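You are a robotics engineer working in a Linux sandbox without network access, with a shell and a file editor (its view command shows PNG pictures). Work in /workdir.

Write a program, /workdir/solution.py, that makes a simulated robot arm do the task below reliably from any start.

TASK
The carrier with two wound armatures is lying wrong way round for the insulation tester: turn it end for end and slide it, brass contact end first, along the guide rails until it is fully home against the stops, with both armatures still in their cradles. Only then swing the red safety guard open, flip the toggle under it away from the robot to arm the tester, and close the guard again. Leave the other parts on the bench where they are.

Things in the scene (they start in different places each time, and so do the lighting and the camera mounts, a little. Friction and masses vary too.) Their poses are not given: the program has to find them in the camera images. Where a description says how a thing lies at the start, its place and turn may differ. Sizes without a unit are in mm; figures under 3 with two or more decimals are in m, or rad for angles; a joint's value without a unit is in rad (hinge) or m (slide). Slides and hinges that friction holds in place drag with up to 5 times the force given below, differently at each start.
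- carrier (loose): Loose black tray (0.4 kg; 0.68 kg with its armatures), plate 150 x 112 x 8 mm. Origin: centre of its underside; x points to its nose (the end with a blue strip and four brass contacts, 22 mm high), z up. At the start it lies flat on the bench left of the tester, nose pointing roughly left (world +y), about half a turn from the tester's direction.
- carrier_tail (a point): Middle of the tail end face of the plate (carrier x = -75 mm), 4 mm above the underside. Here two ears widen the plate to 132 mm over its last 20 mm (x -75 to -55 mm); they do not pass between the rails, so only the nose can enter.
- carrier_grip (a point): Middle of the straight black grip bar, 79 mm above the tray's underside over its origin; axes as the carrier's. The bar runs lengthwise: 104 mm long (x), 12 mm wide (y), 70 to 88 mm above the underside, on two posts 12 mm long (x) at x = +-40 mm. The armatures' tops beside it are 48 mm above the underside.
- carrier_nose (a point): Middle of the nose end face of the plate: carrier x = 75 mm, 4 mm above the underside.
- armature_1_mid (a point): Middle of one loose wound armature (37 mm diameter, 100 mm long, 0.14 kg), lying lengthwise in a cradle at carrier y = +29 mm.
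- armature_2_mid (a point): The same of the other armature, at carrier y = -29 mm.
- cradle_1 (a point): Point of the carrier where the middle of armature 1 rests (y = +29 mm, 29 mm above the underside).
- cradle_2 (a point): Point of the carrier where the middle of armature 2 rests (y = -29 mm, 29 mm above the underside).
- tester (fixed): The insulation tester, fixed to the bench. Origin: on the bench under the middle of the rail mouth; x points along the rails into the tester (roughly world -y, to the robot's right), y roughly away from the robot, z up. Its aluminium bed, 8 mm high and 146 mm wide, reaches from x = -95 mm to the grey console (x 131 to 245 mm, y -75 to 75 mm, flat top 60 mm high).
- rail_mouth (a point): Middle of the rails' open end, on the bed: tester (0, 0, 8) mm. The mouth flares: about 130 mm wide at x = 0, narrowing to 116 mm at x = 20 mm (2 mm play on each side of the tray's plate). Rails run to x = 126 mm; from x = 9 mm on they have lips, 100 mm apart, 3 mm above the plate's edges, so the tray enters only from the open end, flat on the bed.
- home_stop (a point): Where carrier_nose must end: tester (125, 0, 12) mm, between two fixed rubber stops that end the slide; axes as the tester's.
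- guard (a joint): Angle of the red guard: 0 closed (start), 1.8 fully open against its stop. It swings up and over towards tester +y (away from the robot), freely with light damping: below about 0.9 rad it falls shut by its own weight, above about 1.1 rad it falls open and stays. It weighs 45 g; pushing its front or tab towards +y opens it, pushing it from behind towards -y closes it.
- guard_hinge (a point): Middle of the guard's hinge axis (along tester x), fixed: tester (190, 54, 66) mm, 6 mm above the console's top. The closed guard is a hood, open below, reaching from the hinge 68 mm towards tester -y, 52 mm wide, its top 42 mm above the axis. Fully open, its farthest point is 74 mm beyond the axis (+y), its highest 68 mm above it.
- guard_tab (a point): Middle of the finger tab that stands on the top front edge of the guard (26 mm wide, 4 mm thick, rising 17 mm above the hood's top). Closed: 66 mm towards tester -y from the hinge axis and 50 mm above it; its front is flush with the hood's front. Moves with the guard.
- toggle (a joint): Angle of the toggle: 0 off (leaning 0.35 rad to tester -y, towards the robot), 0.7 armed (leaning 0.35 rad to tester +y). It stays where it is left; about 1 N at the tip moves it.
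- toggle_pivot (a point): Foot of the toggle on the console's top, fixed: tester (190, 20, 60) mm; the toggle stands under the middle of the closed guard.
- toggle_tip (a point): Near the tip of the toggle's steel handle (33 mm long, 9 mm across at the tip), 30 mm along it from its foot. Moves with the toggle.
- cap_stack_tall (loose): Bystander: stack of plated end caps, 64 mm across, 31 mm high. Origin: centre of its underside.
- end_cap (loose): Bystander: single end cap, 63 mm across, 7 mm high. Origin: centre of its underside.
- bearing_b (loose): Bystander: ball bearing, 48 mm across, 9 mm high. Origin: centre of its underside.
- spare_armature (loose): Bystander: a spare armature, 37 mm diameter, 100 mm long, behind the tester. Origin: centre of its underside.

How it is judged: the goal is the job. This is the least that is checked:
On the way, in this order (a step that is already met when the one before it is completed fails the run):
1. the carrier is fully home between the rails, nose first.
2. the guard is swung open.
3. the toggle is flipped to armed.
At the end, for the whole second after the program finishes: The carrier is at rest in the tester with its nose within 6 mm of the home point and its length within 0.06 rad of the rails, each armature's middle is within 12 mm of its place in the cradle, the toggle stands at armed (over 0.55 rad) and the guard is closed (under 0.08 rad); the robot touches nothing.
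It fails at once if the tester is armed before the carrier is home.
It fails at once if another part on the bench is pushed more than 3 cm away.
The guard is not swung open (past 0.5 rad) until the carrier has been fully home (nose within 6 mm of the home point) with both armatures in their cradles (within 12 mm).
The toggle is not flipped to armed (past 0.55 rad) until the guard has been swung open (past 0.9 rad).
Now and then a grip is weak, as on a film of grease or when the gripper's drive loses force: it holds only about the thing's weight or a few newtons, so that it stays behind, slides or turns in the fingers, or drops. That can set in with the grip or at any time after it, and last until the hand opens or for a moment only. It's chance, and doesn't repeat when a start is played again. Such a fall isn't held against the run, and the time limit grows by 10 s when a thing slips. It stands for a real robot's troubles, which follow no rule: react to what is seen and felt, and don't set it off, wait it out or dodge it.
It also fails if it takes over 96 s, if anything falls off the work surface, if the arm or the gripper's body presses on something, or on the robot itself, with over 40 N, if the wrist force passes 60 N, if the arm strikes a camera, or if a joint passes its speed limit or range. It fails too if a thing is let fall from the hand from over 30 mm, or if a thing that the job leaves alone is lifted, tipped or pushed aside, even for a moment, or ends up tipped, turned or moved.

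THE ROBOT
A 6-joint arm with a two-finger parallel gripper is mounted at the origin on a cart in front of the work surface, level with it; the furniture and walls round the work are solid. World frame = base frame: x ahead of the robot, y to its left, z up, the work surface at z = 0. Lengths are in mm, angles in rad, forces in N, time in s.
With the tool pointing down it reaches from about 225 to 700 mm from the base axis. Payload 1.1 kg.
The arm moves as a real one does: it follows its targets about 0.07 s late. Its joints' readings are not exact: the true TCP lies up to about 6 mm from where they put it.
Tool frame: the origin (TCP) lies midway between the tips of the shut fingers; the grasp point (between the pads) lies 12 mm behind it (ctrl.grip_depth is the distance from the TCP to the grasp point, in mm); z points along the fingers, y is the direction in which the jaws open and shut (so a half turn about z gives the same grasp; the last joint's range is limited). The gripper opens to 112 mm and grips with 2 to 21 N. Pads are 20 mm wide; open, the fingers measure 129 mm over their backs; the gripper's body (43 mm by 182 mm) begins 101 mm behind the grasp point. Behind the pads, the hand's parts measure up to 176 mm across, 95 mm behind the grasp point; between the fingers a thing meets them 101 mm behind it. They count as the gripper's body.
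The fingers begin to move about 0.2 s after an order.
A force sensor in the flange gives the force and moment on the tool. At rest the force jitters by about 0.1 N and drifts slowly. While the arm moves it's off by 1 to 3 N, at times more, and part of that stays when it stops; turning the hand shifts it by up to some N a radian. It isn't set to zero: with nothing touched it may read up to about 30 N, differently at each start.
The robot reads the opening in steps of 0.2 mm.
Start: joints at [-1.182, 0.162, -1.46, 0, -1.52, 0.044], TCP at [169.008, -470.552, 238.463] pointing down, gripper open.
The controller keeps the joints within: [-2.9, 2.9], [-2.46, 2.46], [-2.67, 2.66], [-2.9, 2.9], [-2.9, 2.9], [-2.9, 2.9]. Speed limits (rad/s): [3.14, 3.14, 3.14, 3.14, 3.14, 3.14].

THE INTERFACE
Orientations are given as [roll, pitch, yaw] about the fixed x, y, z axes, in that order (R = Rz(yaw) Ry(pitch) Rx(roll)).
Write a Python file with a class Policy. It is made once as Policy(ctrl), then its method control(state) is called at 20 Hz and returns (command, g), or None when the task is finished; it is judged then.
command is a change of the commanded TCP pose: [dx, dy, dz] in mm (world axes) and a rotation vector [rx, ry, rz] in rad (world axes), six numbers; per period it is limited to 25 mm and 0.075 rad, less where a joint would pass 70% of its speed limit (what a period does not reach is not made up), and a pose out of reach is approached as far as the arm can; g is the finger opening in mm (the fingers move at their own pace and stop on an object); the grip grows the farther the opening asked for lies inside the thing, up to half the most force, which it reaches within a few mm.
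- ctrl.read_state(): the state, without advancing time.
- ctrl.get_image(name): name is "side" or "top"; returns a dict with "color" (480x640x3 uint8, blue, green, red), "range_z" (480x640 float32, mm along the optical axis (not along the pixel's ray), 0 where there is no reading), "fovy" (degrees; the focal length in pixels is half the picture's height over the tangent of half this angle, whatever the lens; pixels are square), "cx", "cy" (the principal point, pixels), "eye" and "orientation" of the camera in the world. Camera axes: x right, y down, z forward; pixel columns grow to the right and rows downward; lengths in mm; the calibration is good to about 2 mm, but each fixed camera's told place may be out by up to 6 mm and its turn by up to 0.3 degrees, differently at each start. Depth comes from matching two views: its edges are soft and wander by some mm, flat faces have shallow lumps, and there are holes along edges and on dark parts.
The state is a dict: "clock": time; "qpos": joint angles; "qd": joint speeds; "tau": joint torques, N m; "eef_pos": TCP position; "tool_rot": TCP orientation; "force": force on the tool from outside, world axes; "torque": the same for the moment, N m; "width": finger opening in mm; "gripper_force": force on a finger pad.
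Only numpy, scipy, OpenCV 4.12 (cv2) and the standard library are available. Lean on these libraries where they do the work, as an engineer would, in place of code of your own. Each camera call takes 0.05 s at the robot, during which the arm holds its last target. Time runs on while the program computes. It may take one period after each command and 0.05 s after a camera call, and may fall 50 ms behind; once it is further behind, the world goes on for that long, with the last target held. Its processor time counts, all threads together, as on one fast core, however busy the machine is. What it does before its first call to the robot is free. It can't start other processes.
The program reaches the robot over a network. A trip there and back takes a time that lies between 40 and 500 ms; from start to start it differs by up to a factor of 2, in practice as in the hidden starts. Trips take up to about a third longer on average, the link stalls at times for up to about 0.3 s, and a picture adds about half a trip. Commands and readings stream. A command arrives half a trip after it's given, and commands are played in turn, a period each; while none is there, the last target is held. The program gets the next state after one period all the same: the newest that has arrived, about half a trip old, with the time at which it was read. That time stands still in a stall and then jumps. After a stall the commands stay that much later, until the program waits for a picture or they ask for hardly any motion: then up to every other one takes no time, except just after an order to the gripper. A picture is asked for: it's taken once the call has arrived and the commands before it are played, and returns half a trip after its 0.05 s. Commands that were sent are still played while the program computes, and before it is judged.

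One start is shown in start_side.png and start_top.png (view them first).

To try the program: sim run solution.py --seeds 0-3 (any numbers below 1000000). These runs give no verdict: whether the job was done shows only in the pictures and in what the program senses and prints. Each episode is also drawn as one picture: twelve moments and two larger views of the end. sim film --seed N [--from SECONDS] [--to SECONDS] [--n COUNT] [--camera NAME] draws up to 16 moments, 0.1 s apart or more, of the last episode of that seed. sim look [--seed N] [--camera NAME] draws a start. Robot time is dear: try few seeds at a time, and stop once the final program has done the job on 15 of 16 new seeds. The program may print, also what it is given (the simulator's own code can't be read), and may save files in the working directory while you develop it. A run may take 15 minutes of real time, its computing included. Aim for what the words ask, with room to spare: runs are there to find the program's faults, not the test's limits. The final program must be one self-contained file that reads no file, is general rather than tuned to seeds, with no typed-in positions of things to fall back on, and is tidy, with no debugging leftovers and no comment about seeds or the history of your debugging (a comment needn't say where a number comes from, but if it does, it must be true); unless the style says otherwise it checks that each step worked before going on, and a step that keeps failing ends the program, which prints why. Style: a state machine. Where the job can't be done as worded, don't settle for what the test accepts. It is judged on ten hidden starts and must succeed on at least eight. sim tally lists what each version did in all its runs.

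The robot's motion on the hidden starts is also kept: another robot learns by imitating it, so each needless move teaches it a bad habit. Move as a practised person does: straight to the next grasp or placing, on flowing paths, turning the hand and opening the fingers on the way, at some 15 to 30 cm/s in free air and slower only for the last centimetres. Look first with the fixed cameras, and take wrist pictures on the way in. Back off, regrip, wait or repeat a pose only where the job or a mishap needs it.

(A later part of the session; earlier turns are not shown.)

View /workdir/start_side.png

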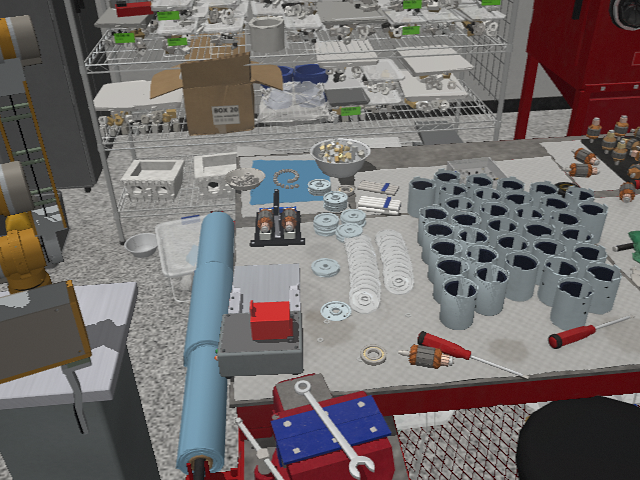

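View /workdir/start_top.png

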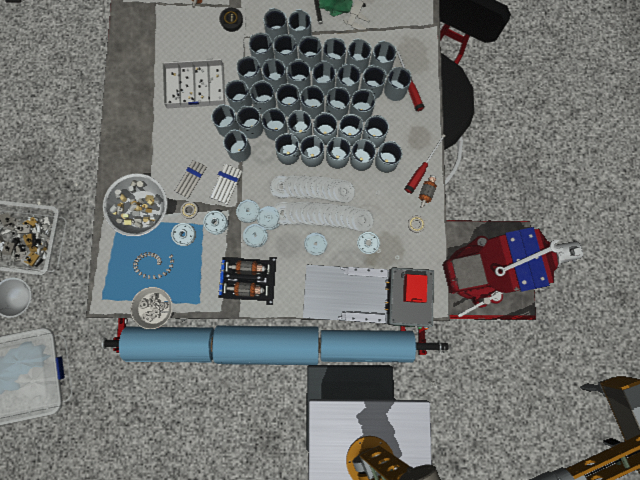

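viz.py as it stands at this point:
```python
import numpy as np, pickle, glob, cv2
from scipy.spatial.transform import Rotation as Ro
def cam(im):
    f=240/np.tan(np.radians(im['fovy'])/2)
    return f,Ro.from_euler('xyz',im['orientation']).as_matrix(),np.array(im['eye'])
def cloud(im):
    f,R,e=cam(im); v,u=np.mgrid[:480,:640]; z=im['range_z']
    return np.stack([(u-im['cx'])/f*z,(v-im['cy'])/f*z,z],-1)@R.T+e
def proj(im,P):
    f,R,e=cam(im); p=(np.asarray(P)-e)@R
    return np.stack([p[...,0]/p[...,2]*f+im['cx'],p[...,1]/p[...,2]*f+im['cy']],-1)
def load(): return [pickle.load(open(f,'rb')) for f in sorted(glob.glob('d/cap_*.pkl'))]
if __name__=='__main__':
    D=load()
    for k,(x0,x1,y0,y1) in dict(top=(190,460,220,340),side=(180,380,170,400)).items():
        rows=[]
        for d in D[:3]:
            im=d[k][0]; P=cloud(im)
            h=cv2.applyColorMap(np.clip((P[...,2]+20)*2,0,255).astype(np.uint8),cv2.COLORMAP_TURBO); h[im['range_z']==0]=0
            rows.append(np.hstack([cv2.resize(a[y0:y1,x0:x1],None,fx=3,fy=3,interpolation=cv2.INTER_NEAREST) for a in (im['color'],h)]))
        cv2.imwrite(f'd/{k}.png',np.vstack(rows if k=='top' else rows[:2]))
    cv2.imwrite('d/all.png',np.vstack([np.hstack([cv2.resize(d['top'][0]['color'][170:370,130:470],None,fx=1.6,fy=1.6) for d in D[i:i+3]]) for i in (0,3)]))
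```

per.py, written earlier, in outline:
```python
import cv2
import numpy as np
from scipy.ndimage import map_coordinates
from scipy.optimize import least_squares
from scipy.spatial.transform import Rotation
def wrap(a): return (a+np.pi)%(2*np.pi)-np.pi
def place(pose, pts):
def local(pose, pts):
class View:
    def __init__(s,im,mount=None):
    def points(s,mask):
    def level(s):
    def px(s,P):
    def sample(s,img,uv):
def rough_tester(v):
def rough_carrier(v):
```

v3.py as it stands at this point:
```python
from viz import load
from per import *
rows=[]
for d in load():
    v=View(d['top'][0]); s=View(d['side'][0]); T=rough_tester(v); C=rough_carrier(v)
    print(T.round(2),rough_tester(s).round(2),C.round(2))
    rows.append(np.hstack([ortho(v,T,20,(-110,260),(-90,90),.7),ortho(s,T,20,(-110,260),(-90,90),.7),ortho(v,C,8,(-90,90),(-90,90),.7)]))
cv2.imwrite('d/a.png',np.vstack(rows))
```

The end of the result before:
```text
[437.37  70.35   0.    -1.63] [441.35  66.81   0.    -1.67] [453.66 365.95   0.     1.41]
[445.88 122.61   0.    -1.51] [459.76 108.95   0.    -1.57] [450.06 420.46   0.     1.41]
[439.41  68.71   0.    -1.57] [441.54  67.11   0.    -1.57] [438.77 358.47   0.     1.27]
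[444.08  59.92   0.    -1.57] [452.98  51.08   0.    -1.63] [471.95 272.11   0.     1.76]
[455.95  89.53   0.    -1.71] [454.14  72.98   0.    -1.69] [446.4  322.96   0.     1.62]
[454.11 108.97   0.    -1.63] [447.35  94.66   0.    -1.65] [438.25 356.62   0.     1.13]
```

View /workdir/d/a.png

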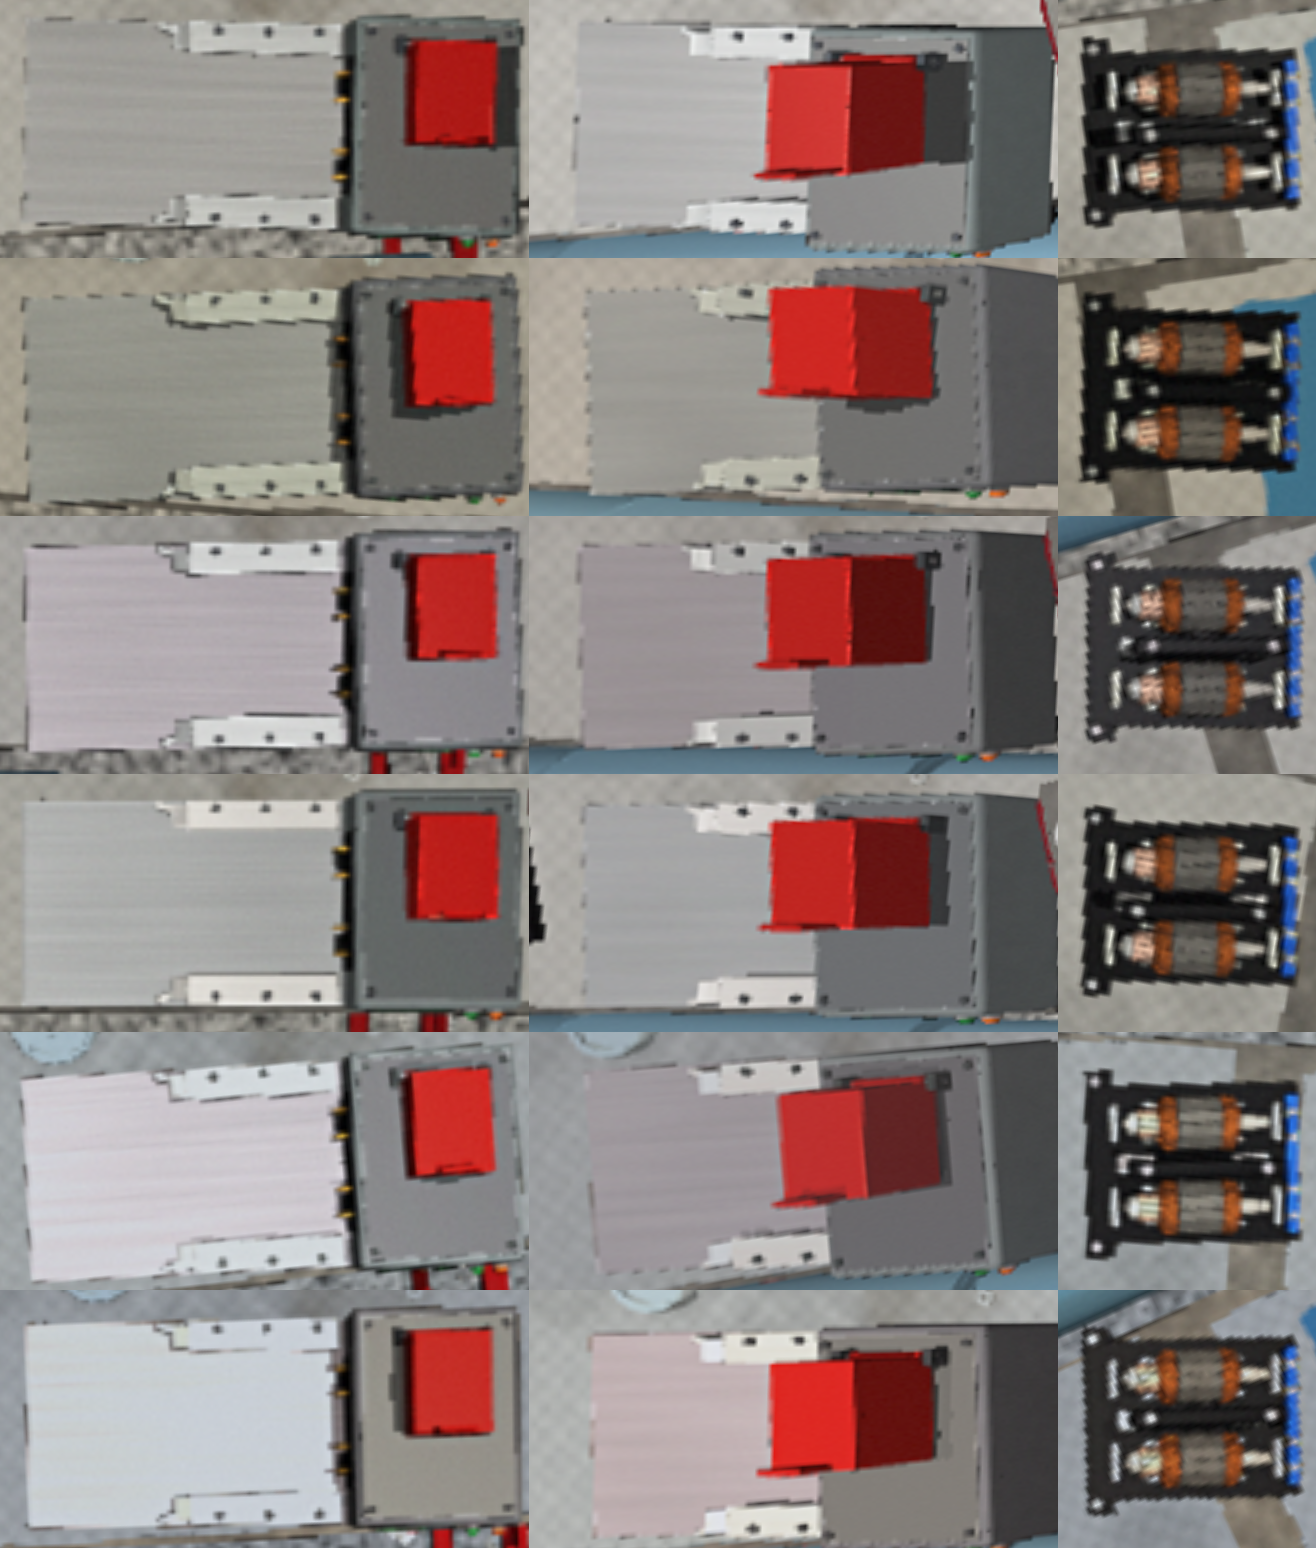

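```bash
cd /workdir; cat >> per.py <<'E'
def chunks(edges,step=22):
    out=[]
    for a,b in edges:
        a,b=np.array(a,float),np.array(b,float); n=max(1,round(np.linalg.norm(b-a)/step))
        out+=[a+(b-a)*((i+np.linspace(.06,.94,8))/n)[:,None] for i in range(n)]
    return np.array(out)
def outline(v,pose,sides,z0,z1):
    """sides run anticlockwise"""
    eye=local(pose,v.eye); out=[]
    for a,b in sides:
        n=np.array([b[1]-a[1],a[0]-b[0]]); z=z0 if n@(eye[:2]-a)>0 else z1
        out.append(((*a,z),(*b,z)))
    return out
def fit_edges(v,pose,edges,img,signed,reach=(4,3,2,1.5)):
    M=chunks(edges); pose=np.array(pose,float); mid=M.mean(1); cen=mid.mean(0)*[1,1,0]
    for r in reach:
        uv=v.px(place(pose,M)); t=uv[:,-1]-uv[:,0]; t/=np.linalg.norm(t,axis=1)[:,None]; n=np.c_[-t[:,1],t[:,0]]
        s=np.arange(-r-.75,r+.76,.25)
        g=uv[:,:,None]+n[:,None,None]*s[:,None]
        prof=v.sample(img,g.reshape(len(M),-1,2)).reshape(len(M),8,len(s),-1).mean(1)
        d=prof[:,6:]-prof[:,:-6]; s=s[3:-3]
        e=np.maximum(d[...,0],0) if signed else np.linalg.norm(d,axis=2)
        i=(e*np.exp(-.5*(s/(1.2*r))**2)).argmax(1); pk=e[np.arange(len(e)),i]
        w=np.maximum(e-.6*pk[:,None],0)*(abs(s-s[i,None])<1.3)+1e-9; off=(w*s).sum(1)/w.sum(1)
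        wt=np.clip(pk/(0.5*np.median(pk)),0,1)
        tgt=v.px(place(pose,mid))+n*off[:,None]
        def res(x): return wt*((v.px(place(np.r_[x[0],x[1],pose[2],x[2]/100],mid))-tgt)*n).sum(1)
        o=least_squares(res,[pose[0],pose[1],pose[3]*100],loss='soft_l1' if r>2 else 'cauchy',f_scale=.5,max_nfev=12,xtol=1e-5,ftol=1e-4)
        pose=np.r_[o.x[:2],pose[2],o.x[2]/100]
    return pose,np.mean((abs(o.fun)<.8*wt)&(wt>.5)),o.fun
def fit_tester(v,pose):
    E=[]
    for y in(-1,1):
        E+=[((-92,73*y,8),(-5,73*y,8)),((24,73*y,22),(80,73*y,22)),((24,50*y,22),(120 if v.eye[2]>1100 else 50,50*y,22))]
    E+=[((-95,-70,8),(-95,70,8))]
    E+=[((164,-8,108),(164,50,108)),((216,-8,108),(216,50,108)),((168,54,108),(212,54,108))]
    E+=outline(v,pose,[((138,-75),(238,-75)),((238,75),(138,75)),((245,-68),(245,68))],3,58)
    return fit_edges(v,pose,E,v.bgr.astype(np.float32),False,(6,4,3,2,1.5))
def fit_carrier(v,pose):
    E=outline(v,pose,[((-50,-56),(72,-56)),((72,56),(-50,56)),((-75,62),(-75,-62)),((-73,-66),(-57,-66)),((-57,66),(-73,66))],0,8)
    img=np.minimum(v.bgr.max(2),90).astype(np.float32)
    return fit_edges(v,pose,E,img,True)
E
cat > v3.py <<'E'
from viz import load
from per import *
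import time
A=[]
for d in load():
  for i in (0,1):
    t=time.process_time()
    v=View(d['top'][i]); s=View(d['side'][i]); T,q,r=fit_tester(v,rough_tester(v)); C,qc,rc=fit_carrier(v,rough_carrier(v))
    T2,q2,r2=fit_tester(s,T); C2,qc2,rc2=fit_carrier(s,C+T2-T)
    print(T.round(3),(T2-T).round(3),(C2-C).round(3),np.round([q,q2,qc,qc2,time.process_time()-t],2))
    A.append(np.vstack([np.hstack([ortho(w,t,z,(-110,260),(-90,90),.5) for z in(22,60)]+[ortho(w,c,8,(-90,90),(-90,90),.5)]) for w,t,c in((v,T,C),(s,T2,C2))]+[np.hstack([ortho(v,T,108,(-110,260),(-90,90),.5),ortho(s,T2,108,(-110,260),(-90,90),.5),ortho(v,C,40,(-90,90),(-90,90),.5)])]))
print(r.round(1),r2.round(1),rc.round(1),rc2.round(1))
cv2.imwrite('d/a.png',np.mean(A,0))
E
python3 v3.py
```

View /workdir/d/a.png

```text
[442.627  69.884   0.     -1.66 ] [-3.896  1.696  0.     0.005] [-4.301  3.736  0.     0.023] [0.87 0.67 1.   0.75 0.51]
[442.396  71.245   0.     -1.66 ] [-4.212 -0.471  0.     0.005] [-4.618  0.79   0.     0.024] [0.87 0.67 1.   0.75 0.48]
[439.954 120.923   0.     -1.486] [ 5.484e+00 -4.910e+00  0.000e+00 -1.000e-03] [ 6.083 -4.244  0.     0.01 ] [0.92 0.72 1.   0.75 0.42]
[440.3   119.61    0.     -1.486] [ 4.764e+00 -3.789e+00  0.000e+00 -1.000e-03] [ 5.342 -3.148  0.     0.01 ] [0.92 0.72 1.   0.75 0.46]
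[438.549  66.946   0.     -1.549] [ 1.134  0.48   0.    -0.01 ] [1.566 1.787 0.    0.006] [0.81 0.76 1.   0.8  0.44]
[437.126  67.889   0.     -1.549] [ 1.809 -0.174  0.    -0.011] [2.226 0.821 0.    0.006] [0.83 0.72 1.   0.8  0.44]
[444.491  59.49    0.     -1.567] [-1.744 -2.854  0.    -0.003] [-1.826 -2.56   0.     0.004] [0.83 0.7  1.   0.65 0.45]
[445.056  59.654   0.     -1.567] [-2.883 -2.293  0.    -0.003] [-2.96  -1.785  0.     0.003] [0.85 0.7  1.   0.65 0.45]
[447.188  88.836   0.     -1.654] [ 0.862 -7.59   0.     0.013] [ 0.785 -6.436  0.     0.012] [0.87 0.61 1.   0.95 0.43]
[448.04   88.191   0.     -1.654] [-0.833 -7.407  0.     0.013] [-1.201 -6.914  0.     0.008] [0.85 0.61 1.   0.9  0.44]
[450.35  107.083   0.     -1.616] [-10.299  -6.149   0.      0.014] [-10.75   -5.313   0.      0.013] [0.85 0.67 1.   0.8  0.44]
[449.654 106.048   0.     -1.616] [-10.377  -4.875   0.      0.013] [-10.984  -4.42    0.      0.013] [0.85 0.7  1.   0.8  0.43]
[ 1.1  0.6  0.5  0.6  1.1  1.  -0.1 -0.6 -0.3 -0.  -0.  -0.4 -0.1  0.1
 -0.6 -0.6 -0.6 -0.3  0.5 -0.3  0.1  0.3 -0.4 -0.2 -0.8 -0.7 -0.3 -0.2
  0.2  0.2  0.1  0.3  0.3  0.2  0.2  0.2 -0.2 -0.8  1.1  1.1 -0.3  0.1
  0.3 -0.4 -0.4  0.   0.   0.   0.1  0.  -0.   0. ] [ 0.2  0.2  0.2 -1.3  0.3  0.3  0.5  0.4 -0.1 -0.2 -0.3 -1.5 -0.3 -0.5
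 -0.4  0.6 -0.2 -0.3 -0.2 -0.2 -0.3 -0.7 -0.1 -0.2 -0.2 -0.1 -0.3 -0.1
  0.2  0.3  0.   0.1 -0.3 -0.3  0.7  0.8  0.5  0.3 -0.1 -0.3  1.1  1.4
  1.4  1.4  1.4  0.7] [ 0.3  0.3  0.4  0.3  0.2  0.2  0.5  0.5  0.3  0.1  0.2  0.3 -0.3 -0.
  0.1  0.1  0.1 -0.1  0.1  0.1] [ 0.2  0.2  0.1 -0.  -0.3 -0.1 -0.7 -0.   0.   0.   0.5  0.5 -0.2  0.
  0.2  0.1  0.  -0.   0.4  0.7]
[ WARN:0@3.192] global loadsave.cpp:1063 imwrite_ Unsupported depth image for selected encoder is fallbacked to CV_8U.
```

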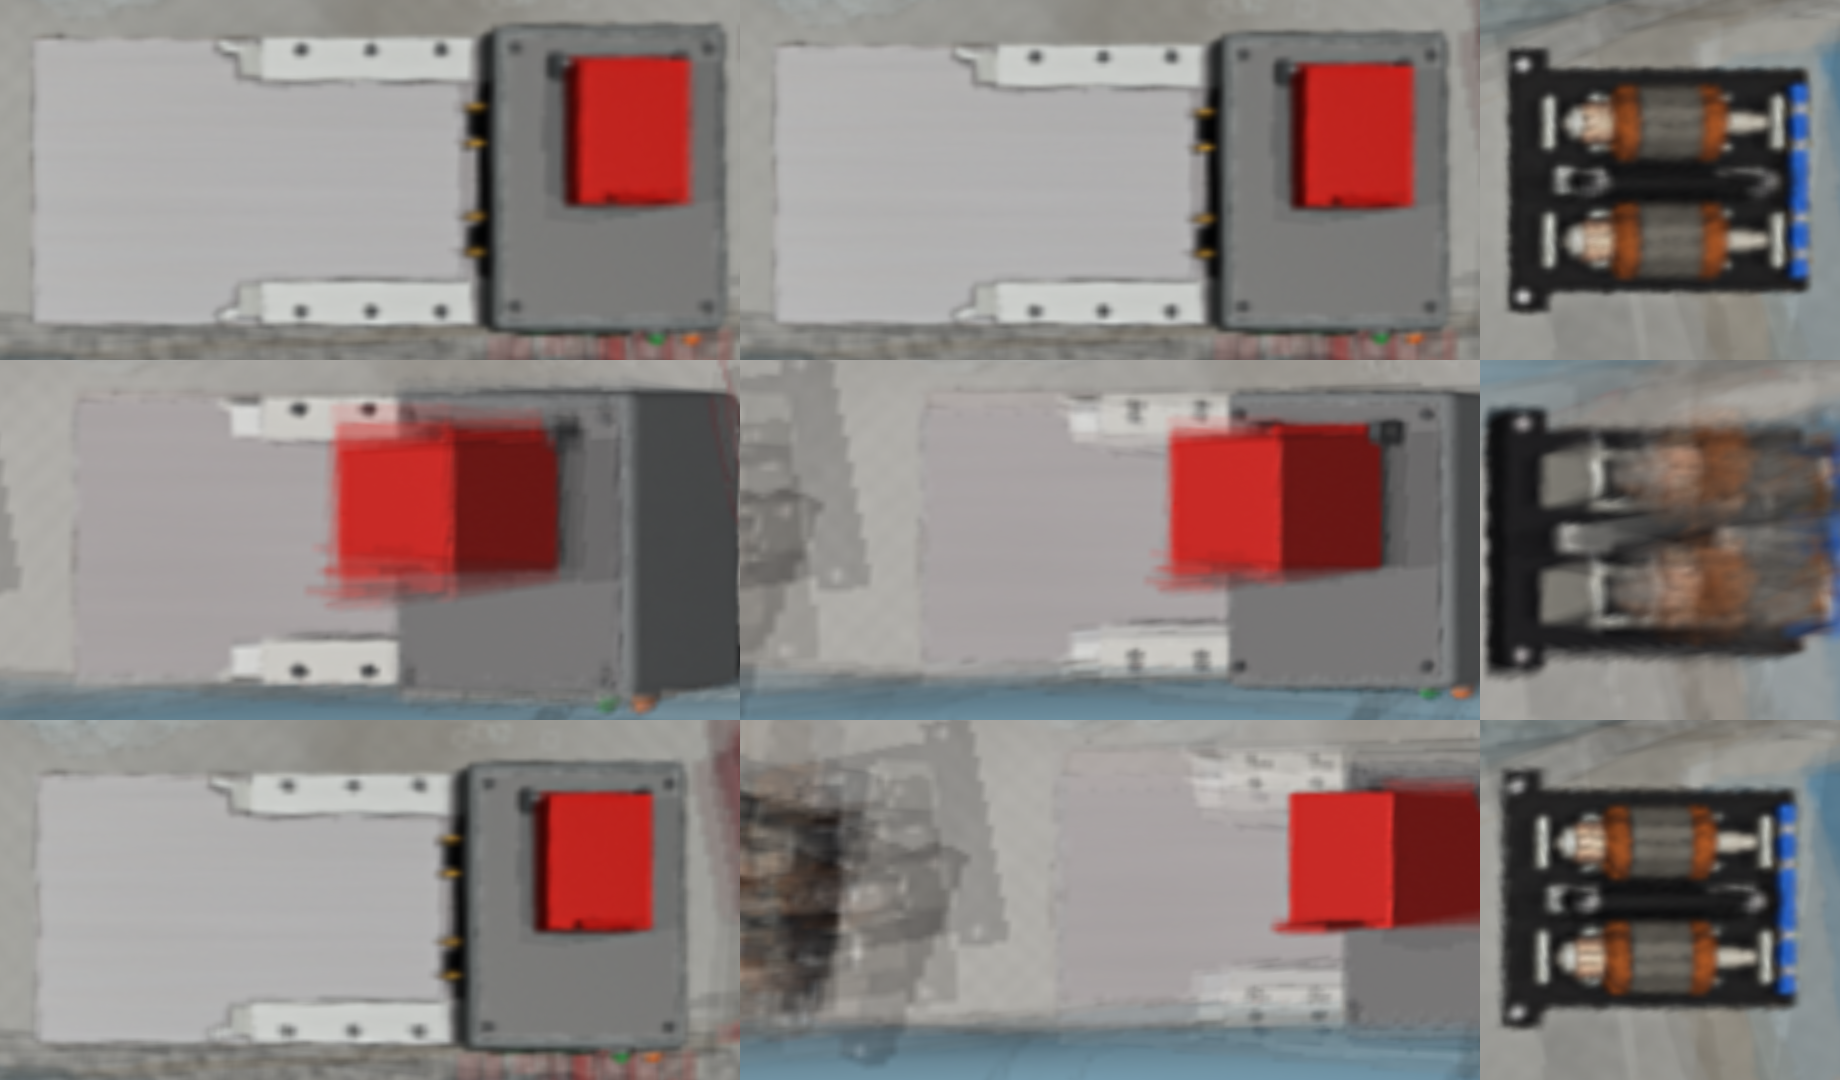

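```bash
cd /workdir; sed -i 's/((24,73\*y,22),(80,73\*y,22))/((24,71*y,22),(80,71*y,22))/' per.py; cat > mot.py <<'E'
DT=0.05
SC=np.array([1,1,1,200.])
def trajectory(points,speeds,blend=40,accel=700):
    P=np.array(points,float)*SC; L=np.linalg.norm(np.diff(P,axis=0),axis=1)+1e-9
    speeds=np.broadcast_to(speeds,len(L)); U=np.diff(P,axis=0)/L[:,None]
    r=np.r_[0,[min(blend,L[i]*(.9 if i==0 else .5),L[i+1]*(.9 if i==len(L)-2 else .5)) for i in range(len(L)-1)],0]
    Q=[];V=[];t=np.linspace(0,1,40,endpoint=False)[:,None]
    for i in range(len(L)):
        a,b=P[i]+U[i]*r[i],P[i+1]-U[i]*r[i+1]
        if L[i]-r[i]-r[i+1]>1e-3: Q.append(a+(b-a)*t); V.append(np.full(40,speeds[i]))
        if i<len(L)-1:
            c=P[i+1]+U[i+1]*r[i+1]; Q.append((1-t)**2*b+2*t*(1-t)*P[i+1]+t*t*c); V.append(speeds[i]+(speeds[i+1]-speeds[i])*t[:,0])
    if not Q: return P[-1:]/SC
    Q=np.vstack(Q+[P[-1:]]); V=np.concatenate(V+[[0]]).astype(float); V[0]=0
    d=np.diff(Q,axis=0); ds=np.linalg.norm(d,axis=1)+1e-9; u=d/ds[:,None]
    V[1:-1]=np.minimum(V[1:-1],np.sqrt(accel*ds[1:]/(np.linalg.norm(np.diff(u,axis=0),axis=1)+1e-9)))
    for i in range(len(ds)): V[i+1]=min(V[i+1],np.sqrt(V[i]**2+2*accel*ds[i]))
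    for i in reversed(range(len(ds))): V[i]=min(V[i],np.sqrt(V[i+1]**2+2*accel*ds[i]))
    T=np.r_[0,np.cumsum(2*ds/(V[1:]+V[:-1]))]; ts=np.linspace(0,T[-1],int(np.ceil(T[-1]/DT))+1)[1:]
    return np.stack([np.interp(ts,T,Q[:,k]) for k in range(4)],1)/SC
E
cat > ex_body.py <<'E'
import pickle,time
class Policy:
    def __init__(s,ctrl):
        s.c=ctrl; s.gen=s.run(); s.g=112; s.log=[]; s.ims={}; s.tag=''
    def control(s,st):
        s.st=st
        try: p=next(s.gen)
        except StopIteration:
            pickle.dump(dict(log=s.log,ims=s.ims,T=s.T,C=s.C),open('d/ex_%d.pkl'%int(s.C[1]),'wb')); return None
        d=p-s.cmd; s.cmd=p.copy(); s.log.append((s.tag,p.copy(),s.g,st))
        return np.r_[d[:3],0,0,d[3]],s.g
    def move(s,pts,v,**k):
        yield from trajectory([s.cmd]+list(pts),v,**k)
    def hold(s,n):
        for _ in range(n): yield s.cmd
    def snap(s,n):
        s.tag=n
        yield from s.hold(10)
        s.ims[n]=dict(top=s.c.get_image('top'),side=s.c.get_image('side'),st=s.st,cmd=s.cmd.copy())
        print(n,s.st['clock'],(s.st['eef_pos']-s.cmd[:3]).round(1),s.st['tool_rot'].round(3),s.st['force'].round(1),s.st['torque'].round(2),s.st['width'],round(s.st['gripper_force'],1))
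    def run(s):
        s.cmd=np.r_[169.008,-470.552,238.463,-1.226]
        yield from s.snap('start')
        v=View(s.ims['start']['top']); w=View(s.ims['start']['side'])
        T=fit_tester(v,rough_tester(v))[0]; C=fit_carrier(v,rough_carrier(v))[0]; T2=fit_tester(w,T)[0]
        o=(T2-T)*[.5,.5,0,0]; T=T+o; C=C+o; s.T,s.C=T,C
        at=lambda P,p,y=0:np.r_[place(P,p),P[3]+y]
        yield from s.move([np.r_[400,-150,230,0],at(C,[0,0,170]),at(C,[0,0,110])],280,blend=150)
        yield from s.snap('hover')
        s.g=45
        yield from s.move([at(C,[0,0,67])],100)
        yield from s.snap('down')
        s.g=0
        yield from s.hold(15)
        yield from s.snap('grip')
        yield from s.move([at(C,[0,0,110])],100)
        yield from s.snap('lift')
        yield from s.move([at(T,[-110,0,110]),at(T,[-85,0,85])],[200,80],blend=10)
        yield from s.snap('mouth')
        yield from s.move([at(T,[-85,0,74])],10)
        yield from s.snap('bed')
        yield from s.move([at(T,[40,0,74])],40)
        yield from s.snap('in')
        f0=s.st['force']
        for p in trajectory([s.cmd,at(T,[62,0,74])],8):
            yield p
            if np.linalg.norm(s.st['force']-f0)>12: break
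        yield from s.snap('home')
        s.g=40
        yield from s.hold(10)
        yield from s.move([at(T,[50,0,130])],100)
        yield from s.snap('rel')
        s.g=0
        yield from s.move([at(T,[190,-45,150]),at(T,[190,-45,112])],150)
        yield from s.snap('front')
E
cat per.py mot.py ex_body.py > ex.py; sim run ex.py --seeds 0-1; ls pics
```

```text
seed 0: ran (35.86 s, 0.08 s of it while the program computed)
  peaks (forces smoothed over 0.04 s; joint_speed as a share of its limit): {'wrist_N': 17.03, 'joint_speed': 0.33}
  printed:
    start 0.375 [ 0.2  1.6 -3. ] [-3.139  0.004 -1.226] [  6.5  12.3 -20.6] [ 0.41 -0.02  0.11] 111.655 0.0
    hover 6.0083 [-0.4  0.7  0.7] [ 3.141 -0.     1.739] [  3.8   3.7 -20.7] [ 0.09 -0.34 -0.04] 111.655 0.0
    down 7.8667 [-0.1 -0.2 -0.4] [-3.141  0.     1.736] [  4.1   3.5 -20.7] [ 0.1  -0.34 -0.04] 45.151 0.0
    grip 9.8917 [-2.4 -0.3 -0.5] [-3.135e+00  1.000e-03  1.737e+00] [  1.6   1.9 -20.4] [-0.08  0.03 -0.02] 11.899 10.5
    lift 11.825 [-0.5 -0.3  0.1] [-3.140e+00  1.000e-03  1.736e+00] [  4.    3.3 -27.6] [ 0.06 -0.34 -0.03] 11.899 10.5
    mouth 17.1167 [ 1.1 -1.1  0.7] [-3.138e+00  1.000e-03 -1.569e+00] [  8.1  12.1 -26.8] [ 0.51 -0.07  0.14] 11.899 10.5
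    bed 19.625 [0.1 0.1 0.7] [-3.141  0.    -1.566] [  8.2  12.1 -25.7] [ 0.53 -0.04  0.13] 11.899 10.5
    in 24.0583 [4.5 7.8 1.3] [-3.129  0.008 -1.549] [ 10.3  20.2 -20. ] [ 2.12 -0.51  0.4 ] 15.322000000000001 10.9
    home 28.4167 [ 5.2  8.7 -1.1] [-3.126  0.009 -1.547] [ 16.1  23.4 -29.1] [ 2.56 -1.76  0.32] 14.67 10.3
    rel 31.1083 [-0.1  0.3  0.3] [ 3.141  0.    -1.566] [  8.   11.7 -21.4] [ 0.47 -0.08  0.13] 39.934999999999995 0.0
    front 33.725 [-0.2 -0.4  0. ] [-3.141  0.    -1.569] [  7.7  12.3 -20.6] [ 0.48 -0.08  0.15] 0.48900000000000005 0.0
seed 1: ran (33.86 s, 0.08 s of it while the program computed)
  peaks (forces smoothed over 0.04 s; joint_speed as a share of its limit): {'wrist_N': 17.74, 'joint_speed': 0.28}
  printed:
    start 0.3917 [ 0.2  1.6 -3. ] [-3.139  0.004 -1.226] [  1.8 -12.   -5.5] [ 0.04 -0.01  0.02] 111.655 0.0
    hover 6.2917 [-0.3  0.5  0.7] [ 3.141e+00 -1.000e-03  1.391e+00] [-0.6 -5.5 -5.4] [-0.1   0.05 -0.04] 111.655 0.0
    down 8.025 [-0.1 -0.3 -0.5] [-3.141e+00  1.000e-03  1.390e+00] [-0.4 -5.8 -5.1] [-0.12  0.04 -0.04] 44.988 0.0
    grip 9.975 [-4.7  0.6 -0.6] [-3.133  0.005  1.391] [-5.1 -6.4 -3.4] [-0.22  0.97 -0.04] 11.899 10.5
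    lift 11.75 [-0.4  0.7  0.4] [ 3.141e+00 -1.000e-03  1.394e+00] [ -0.1  -5.7 -13. ] [-0.12  0.06 -0.04] 11.899 10.5
    mouth 16.6917 [0.8 1.7 0.6] [-3.136e+00  3.000e-03 -1.485e+00] [  1.4 -11.7 -12.1] [ 0.15 -0.06  0.07] 11.899 10.5
    bed 19.025 [0.4 0.1 0.7] [-3.141  0.    -1.488] [  1.3 -12.4 -10.7] [0.08 0.04 0.06] 11.899 10.5
    in 23.4833 [-0.7  8.8  3.6] [-3.139  0.009 -1.467] [-1.9  2.4  2. ] [2.89 0.64 0.2 ] 12.062 10.5
    home 26.7417 [ 1.3 10.7  0.9] [-3.133  0.012 -1.467] [ 4.5  3.9 -8.6] [ 3.22 -0.52  0.21] 12.062 10.5
    rel 29.225 [-0.2  0.6  0.2] [ 3.141  0.    -1.485] [  1.1 -11.5  -5.6] [ 0.02 -0.03  0.07] 39.934999999999995 0.0
    front 31.7833 [-0.2 -0.4 -0. ] [-3.141 -0.    -1.488] [  0.9 -11.8  -5.1] [ 0.04 -0.02  0.05] 0.48900000000000005 0.0
seed 0 drawn, picture: /workdir/pics/film_8_0.png
seed 1 drawn, picture: /workdir/pics/film_8_1.png
2 run
film_8_0.png
film_8_1.png
```

View /workdir/pics/film_8_0.png

```bash
cd /workdir; ls d; python3 -c "import matplotlib"; cat > v4.py <<'E'
from per import *
import pickle,glob
np.set_printoptions(suppress=True,linewidth=200,precision=2)
for n,f in enumerate(sorted(glob.glob('d/ex_*.pkl'))):
    d=pickle.load(open(f,'rb')); T=d['T']; rows=[]
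    for cam in('side','top'):
        v0=View(d['ims']['start'][cam]); r=[]
        for k in('hover','down','mouth','home','front'):
            I=d['ims'][k]; v=View(I[cam],(v0.R,v0.eye)); u=v.px(I['st']['eef_pos']).round().astype(int)
            a=cv2.resize(v.bgr[u[1]-75:u[1]+60,u[0]-62:u[0]+63],None,fx=3,fy=3,interpolation=cv2.INTER_CUBIC); cv2.circle(a,(62*3+1,75*3+1),3,(0,255,0),-1); r.append(a)
        rows.append(np.hstack(r))
    cv2.imwrite(f'd/e{n}.png',np.vstack(rows))
    Z=np.r_[0,0,0,T[3]]; f0=d['ims']['mouth']['st']['force']
    for i,(tag,p,g,st) in enumerate(d['log']):
        if tag in('mouth','bed','in') and i%5==0: print(tag,round(st['clock'],2),local(T,p[:3]),local(T,st['eef_pos']),local(Z,st['force']-f0),st['width'])
E
python3 v4.py
```

View /workdir/d/e0.png

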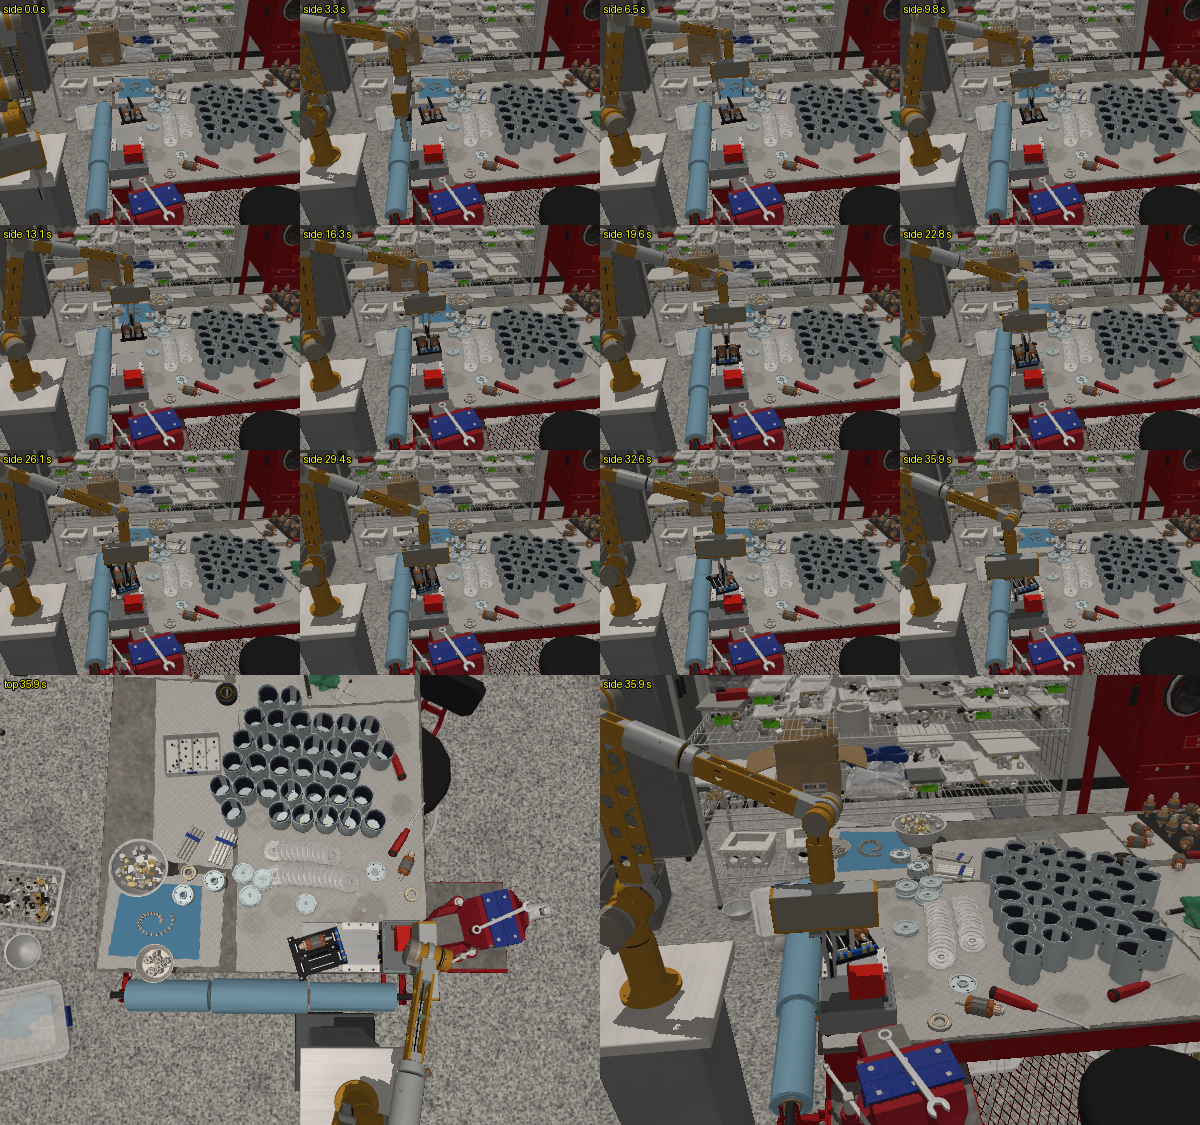

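```text
a.png
all.png
b.png
cap_1799221777974.pkl
cap_1799221778268.pkl
cap_1799221778374.pkl
cap_1799221778526.pkl
cap_1799221787266.pkl
cap_1799221787721.pkl
ex_273.pkl
ex_419.pkl
side.png
top.png
mouth 16.82 [-85.   0.  85.] [-86.9    0.08  89.88] [-0.4   0.3  -0.42] 11.899
mouth 17.07 [-85.   0.  85.] [-83.63   0.75  85.88] [ 0.53 -0.04 -0.34] 11.899
mouth 18.12 [-85.     0.    82.87] [-85.48   1.01  84.98] [ 0.44 -0.37 -0.88] 11.899
mouth 18.38 [-85.     0.    80.46] [-85.47   0.99  83.74] [ 0.38 -0.25 -0.45] 11.899
mouth 18.62 [-85.     0.    78.06] [-85.23   0.33  81.45] [ 0.13 -0.35 -0.42] 11.899
mouth 18.88 [-85.     0.    75.65] [-85.15   0.14  79.14] [ 0.14  0.26 -0.35] 11.899
bed 19.12 [-85.   0.  74.] [-85.15   0.02  76.79] [ 0.48  0.04 -0.21] 11.899
bed 19.34 [-85.   0.  74.] [-85.12   0.04  74.73] [ 0.21 -0.11 -0.5 ] 11.899
bed 19.62 [-84.01   0.    74.  ] [-85.12   0.09  74.69] [-0.06  0.18  1.09] 11.899
bed 20.63 [-76.19   0.    74.  ] [-85.02   0.18  74.59] [ 0.59 -0.14  5.34] 11.899
bed 20.89 [-66.25  -0.    74.  ] [-84.75   0.22  74.54] [-4.85 -1.61  8.99] 11.899
bed 21.14 [-56.31   0.    74.  ] [-77.01   1.09  74.68] [-9.82 -2.81 10.24] 11.899
bed 21.38 [-46.36   0.    74.  ] [-71.23  -2.12  75.43] [-14.67  -5.65  11.88] 12.062
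bed 21.64 [-36.42   0.    74.  ] [-61.65  -2.03  75.92] [-13.71  -5.08  11.87] 12.062
bed 21.88 [-26.48  -0.    74.  ] [-52.34  -2.27  75.95] [-12.64  -5.82  13.09] 12.225
bed 22.13 [-16.53   0.    74.  ] [-41.67  -2.63  75.81] [-12.6   -6.28  13.39] 12.551
bed 22.39 [-6.59  0.   74.  ] [-31.46  -2.91  75.84] [-11.98  -7.33  14.71] 13.04
bed 22.64 [ 3.35 -0.   74.  ] [-25.5   -2.78  76.02] [-11.51  -7.71  15.32] 13.366000000000001
bed 22.89 [13.3  0.  74. ] [-14.99  -1.98  76.71] [-11.81  -6.03  15.91] 14.018
bed 23.14 [23.24 -0.   74.  ] [-4.1  -0.6  77.38] [-9.76 -4.9  15.99] 14.67
bed 23.39 [33.18  0.   74.  ] [ 7.05  1.28 77.4 ] [-8.82 -2.48 13.46] 15.159
bed 23.62 [40.  0. 74.] [16.12  3.22 76.76] [-8.25 -1.16 11.5 ] 15.322000000000001
in 23.89 [40.  0. 74.] [26.91  4.62 75.7 ] [-8.85  2.33  7.63] 15.322000000000001
in 24.06 [40.  0. 74.] [32.19  4.52 75.34] [-8.09  2.29  6.79] 15.322000000000001
in 25.24 [41.44  0.   74.  ] [34.05  4.38 75.23] [-7.13  2.07  8.26] 15.322000000000001
in 25.46 [43.43  0.   74.  ] [34.45  4.4  75.16] [-7.91  2.16  7.25] 15.322000000000001
in 25.74 [45.42 -0.   74.  ] [36.66  4.29 74.94] [-7.65  2.51  7.74] 15.322000000000001
in 25.99 [47.42 -0.   74.  ] [38.66  4.1  74.75] [-7.02  2.03  7.33] 15.322000000000001
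in 26.22 [49.41  0.   74.  ] [39.47  4.03 74.67] [-7.28  1.82  6.81] 15.322000000000001
in 26.48 [51.4 -0.  74. ] [41.85  3.76 74.43] [-6.64  1.69  6.89] 15.322000000000001
in 26.73 [53.39 -0.   74.  ] [43.79  3.89 74.09] [-6.95  2.92  4.35] 15.322000000000001
in 26.92 [55.38 -0.   74.  ] [44.87  4.   73.84] [-7.62  3.77  2.99] 15.322000000000001
in 27.23 [57.37  0.   74.  ] [46.54  4.21 73.45] [-9.28  5.05  0.85] 15.322000000000001
in 27.49 [59.36 -0.   74.  ] [48.21  4.46 73.12] [-10.1    6.66  -0.76] 15.322000000000001
in 27.73 [61.36 -0.   74.  ] [49.39  4.63 72.89] [-10.72   7.03  -2.52] 15.159
mouth 16.38 [-85.   0.  85.] [-86.    -0.49  88.07] [ 0.45 -0.05 -1.25] 11.899
mouth 16.64 [-85.   0.  85.] [-86.04   1.09  85.63] [ 0.36  0.11 -0.52] 11.899
mouth 17.51 [-85.     0.    82.87] [-85.29  -0.45  84.69] [ 0.37 -0.07 -1.43] 11.899
mouth 17.8 [-85.     0.    80.46] [-85.65   0.38  84.07] [-0.01 -0.5  -0.8 ] 11.899
mouth 18.03 [-85.     0.    78.06] [-85.9    1.16  82.26] [ 0.07 -0.2  -0.54] 11.899
mouth 18.28 [-85.     0.    75.65] [-85.27  -0.36  79.16] [ 0.57 -0.   -0.11] 11.899
bed 18.54 [-85.   0.  74.] [-85.32   0.15  76.59] [ 0.41 -0.48 -0.29] 11.899
bed 18.77 [-85.   0.  74.] [-85.06   0.35  74.75] [ 0.61 -0.22  0.4 ] 11.899
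bed 19.02 [-84.01   0.    74.  ] [-85.06   0.4   74.71] [ 0.73 -0.12  1.41] 11.899
bed 19.92 [-76.19   0.    74.  ] [-84.91   0.57  74.57] [0.78 0.29 4.56] 11.899
bed 20.19 [-66.25   0.    74.  ] [-83.59   0.76  74.51] [-5.73 -1.16  7.51] 11.899
bed 20.43 [-56.31  -0.    74.  ] [-72.23   0.83  74.5 ] [-4.96  0.56  6.59] 11.899
bed 20.68 [-46.36   0.    74.  ] [-62.09  -0.21  74.53] [-8.24 -2.73  9.5 ] 11.899
bed 20.94 [-36.42  -0.    74.  ] [-56.9   -1.56  76.22] [-13.18  -4.57  12.56] 11.899
bed 21.18 [-26.48  -0.    74.  ] [-48.23  -1.39  77.91] [-12.48  -3.59  13.39] 11.899
bed 21.44 [-16.53  -0.    74.  ] [-37.45  -1.28  78.64] [-11.95  -4.22  15.31] 11.899
bed 21.69 [-6.59  0.   74.  ] [-27.15  -1.11  79.06] [-12.03  -4.45  16.91] 12.062
bed 21.93 [ 3.35  0.   74.  ] [-17.38  -0.88  79.49] [-10.58  -5.02  17.05] 12.062
bed 22.19 [13.3  0.  74. ] [-5.83 -0.53 79.96] [-9.96 -4.37 18.26] 12.062
bed 22.43 [23.24 -0.   74.  ] [ 5.34 -0.28 80.07] [-7.94 -4.11 18.65] 12.062
bed 22.68 [33.18  0.   74.  ] [16.19 -0.06 79.62] [-7.75 -3.13 17.68] 12.225
bed 22.94 [40.  0. 74.] [24.86 -0.13 78.67] [-12.33  -2.36  15.63] 12.062
in 23.19 [40.  0. 74.] [30.07  0.04 77.81] [-14.51  -2.02  13.72] 12.062
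in 23.44 [40.  0. 74.] [31.14  0.09 77.62] [-14.24  -2.09  13.58] 12.062
in 24.34 [41.44  0.   74.  ] [31.14  0.09 77.62] [-14.41  -1.95  13.8 ] 12.062
in 24.57 [43.43  0.   74.  ] [31.51  0.1  77.55] [-14.78  -2.16  13.62] 12.062
in 24.85 [45.42  0.   74.  ] [35.37  1.09 76.94] [-9.94 -0.11 11.47] 12.062
in 25.09 [47.42  0.   74.  ] [37.87  1.73 76.47] [-11.13   1.96   8.93] 12.062
in 25.34 [49.41 -0.   74.  ] [39.24  1.87 76.15] [-12.93   2.07   7.65] 12.062
in 25.59 [51.4 -0.  74. ] [40.55  1.94 75.82] [-13.43   2.48   6.53] 12.062
in 25.85 [53.39 -0.   74.  ] [41.9   2.   75.49] [-14.83   3.75   5.25] 12.062
in 26.09 [55.38  0.   74.  ] [43.03  2.05 75.22] [-15.24   3.96   4.51] 12.062
Traceback (most recent call last):
  File "<string>", line 1, in <module>
    import matplotlib
ModuleNotFoundError: No module named 'matplotlib'
```

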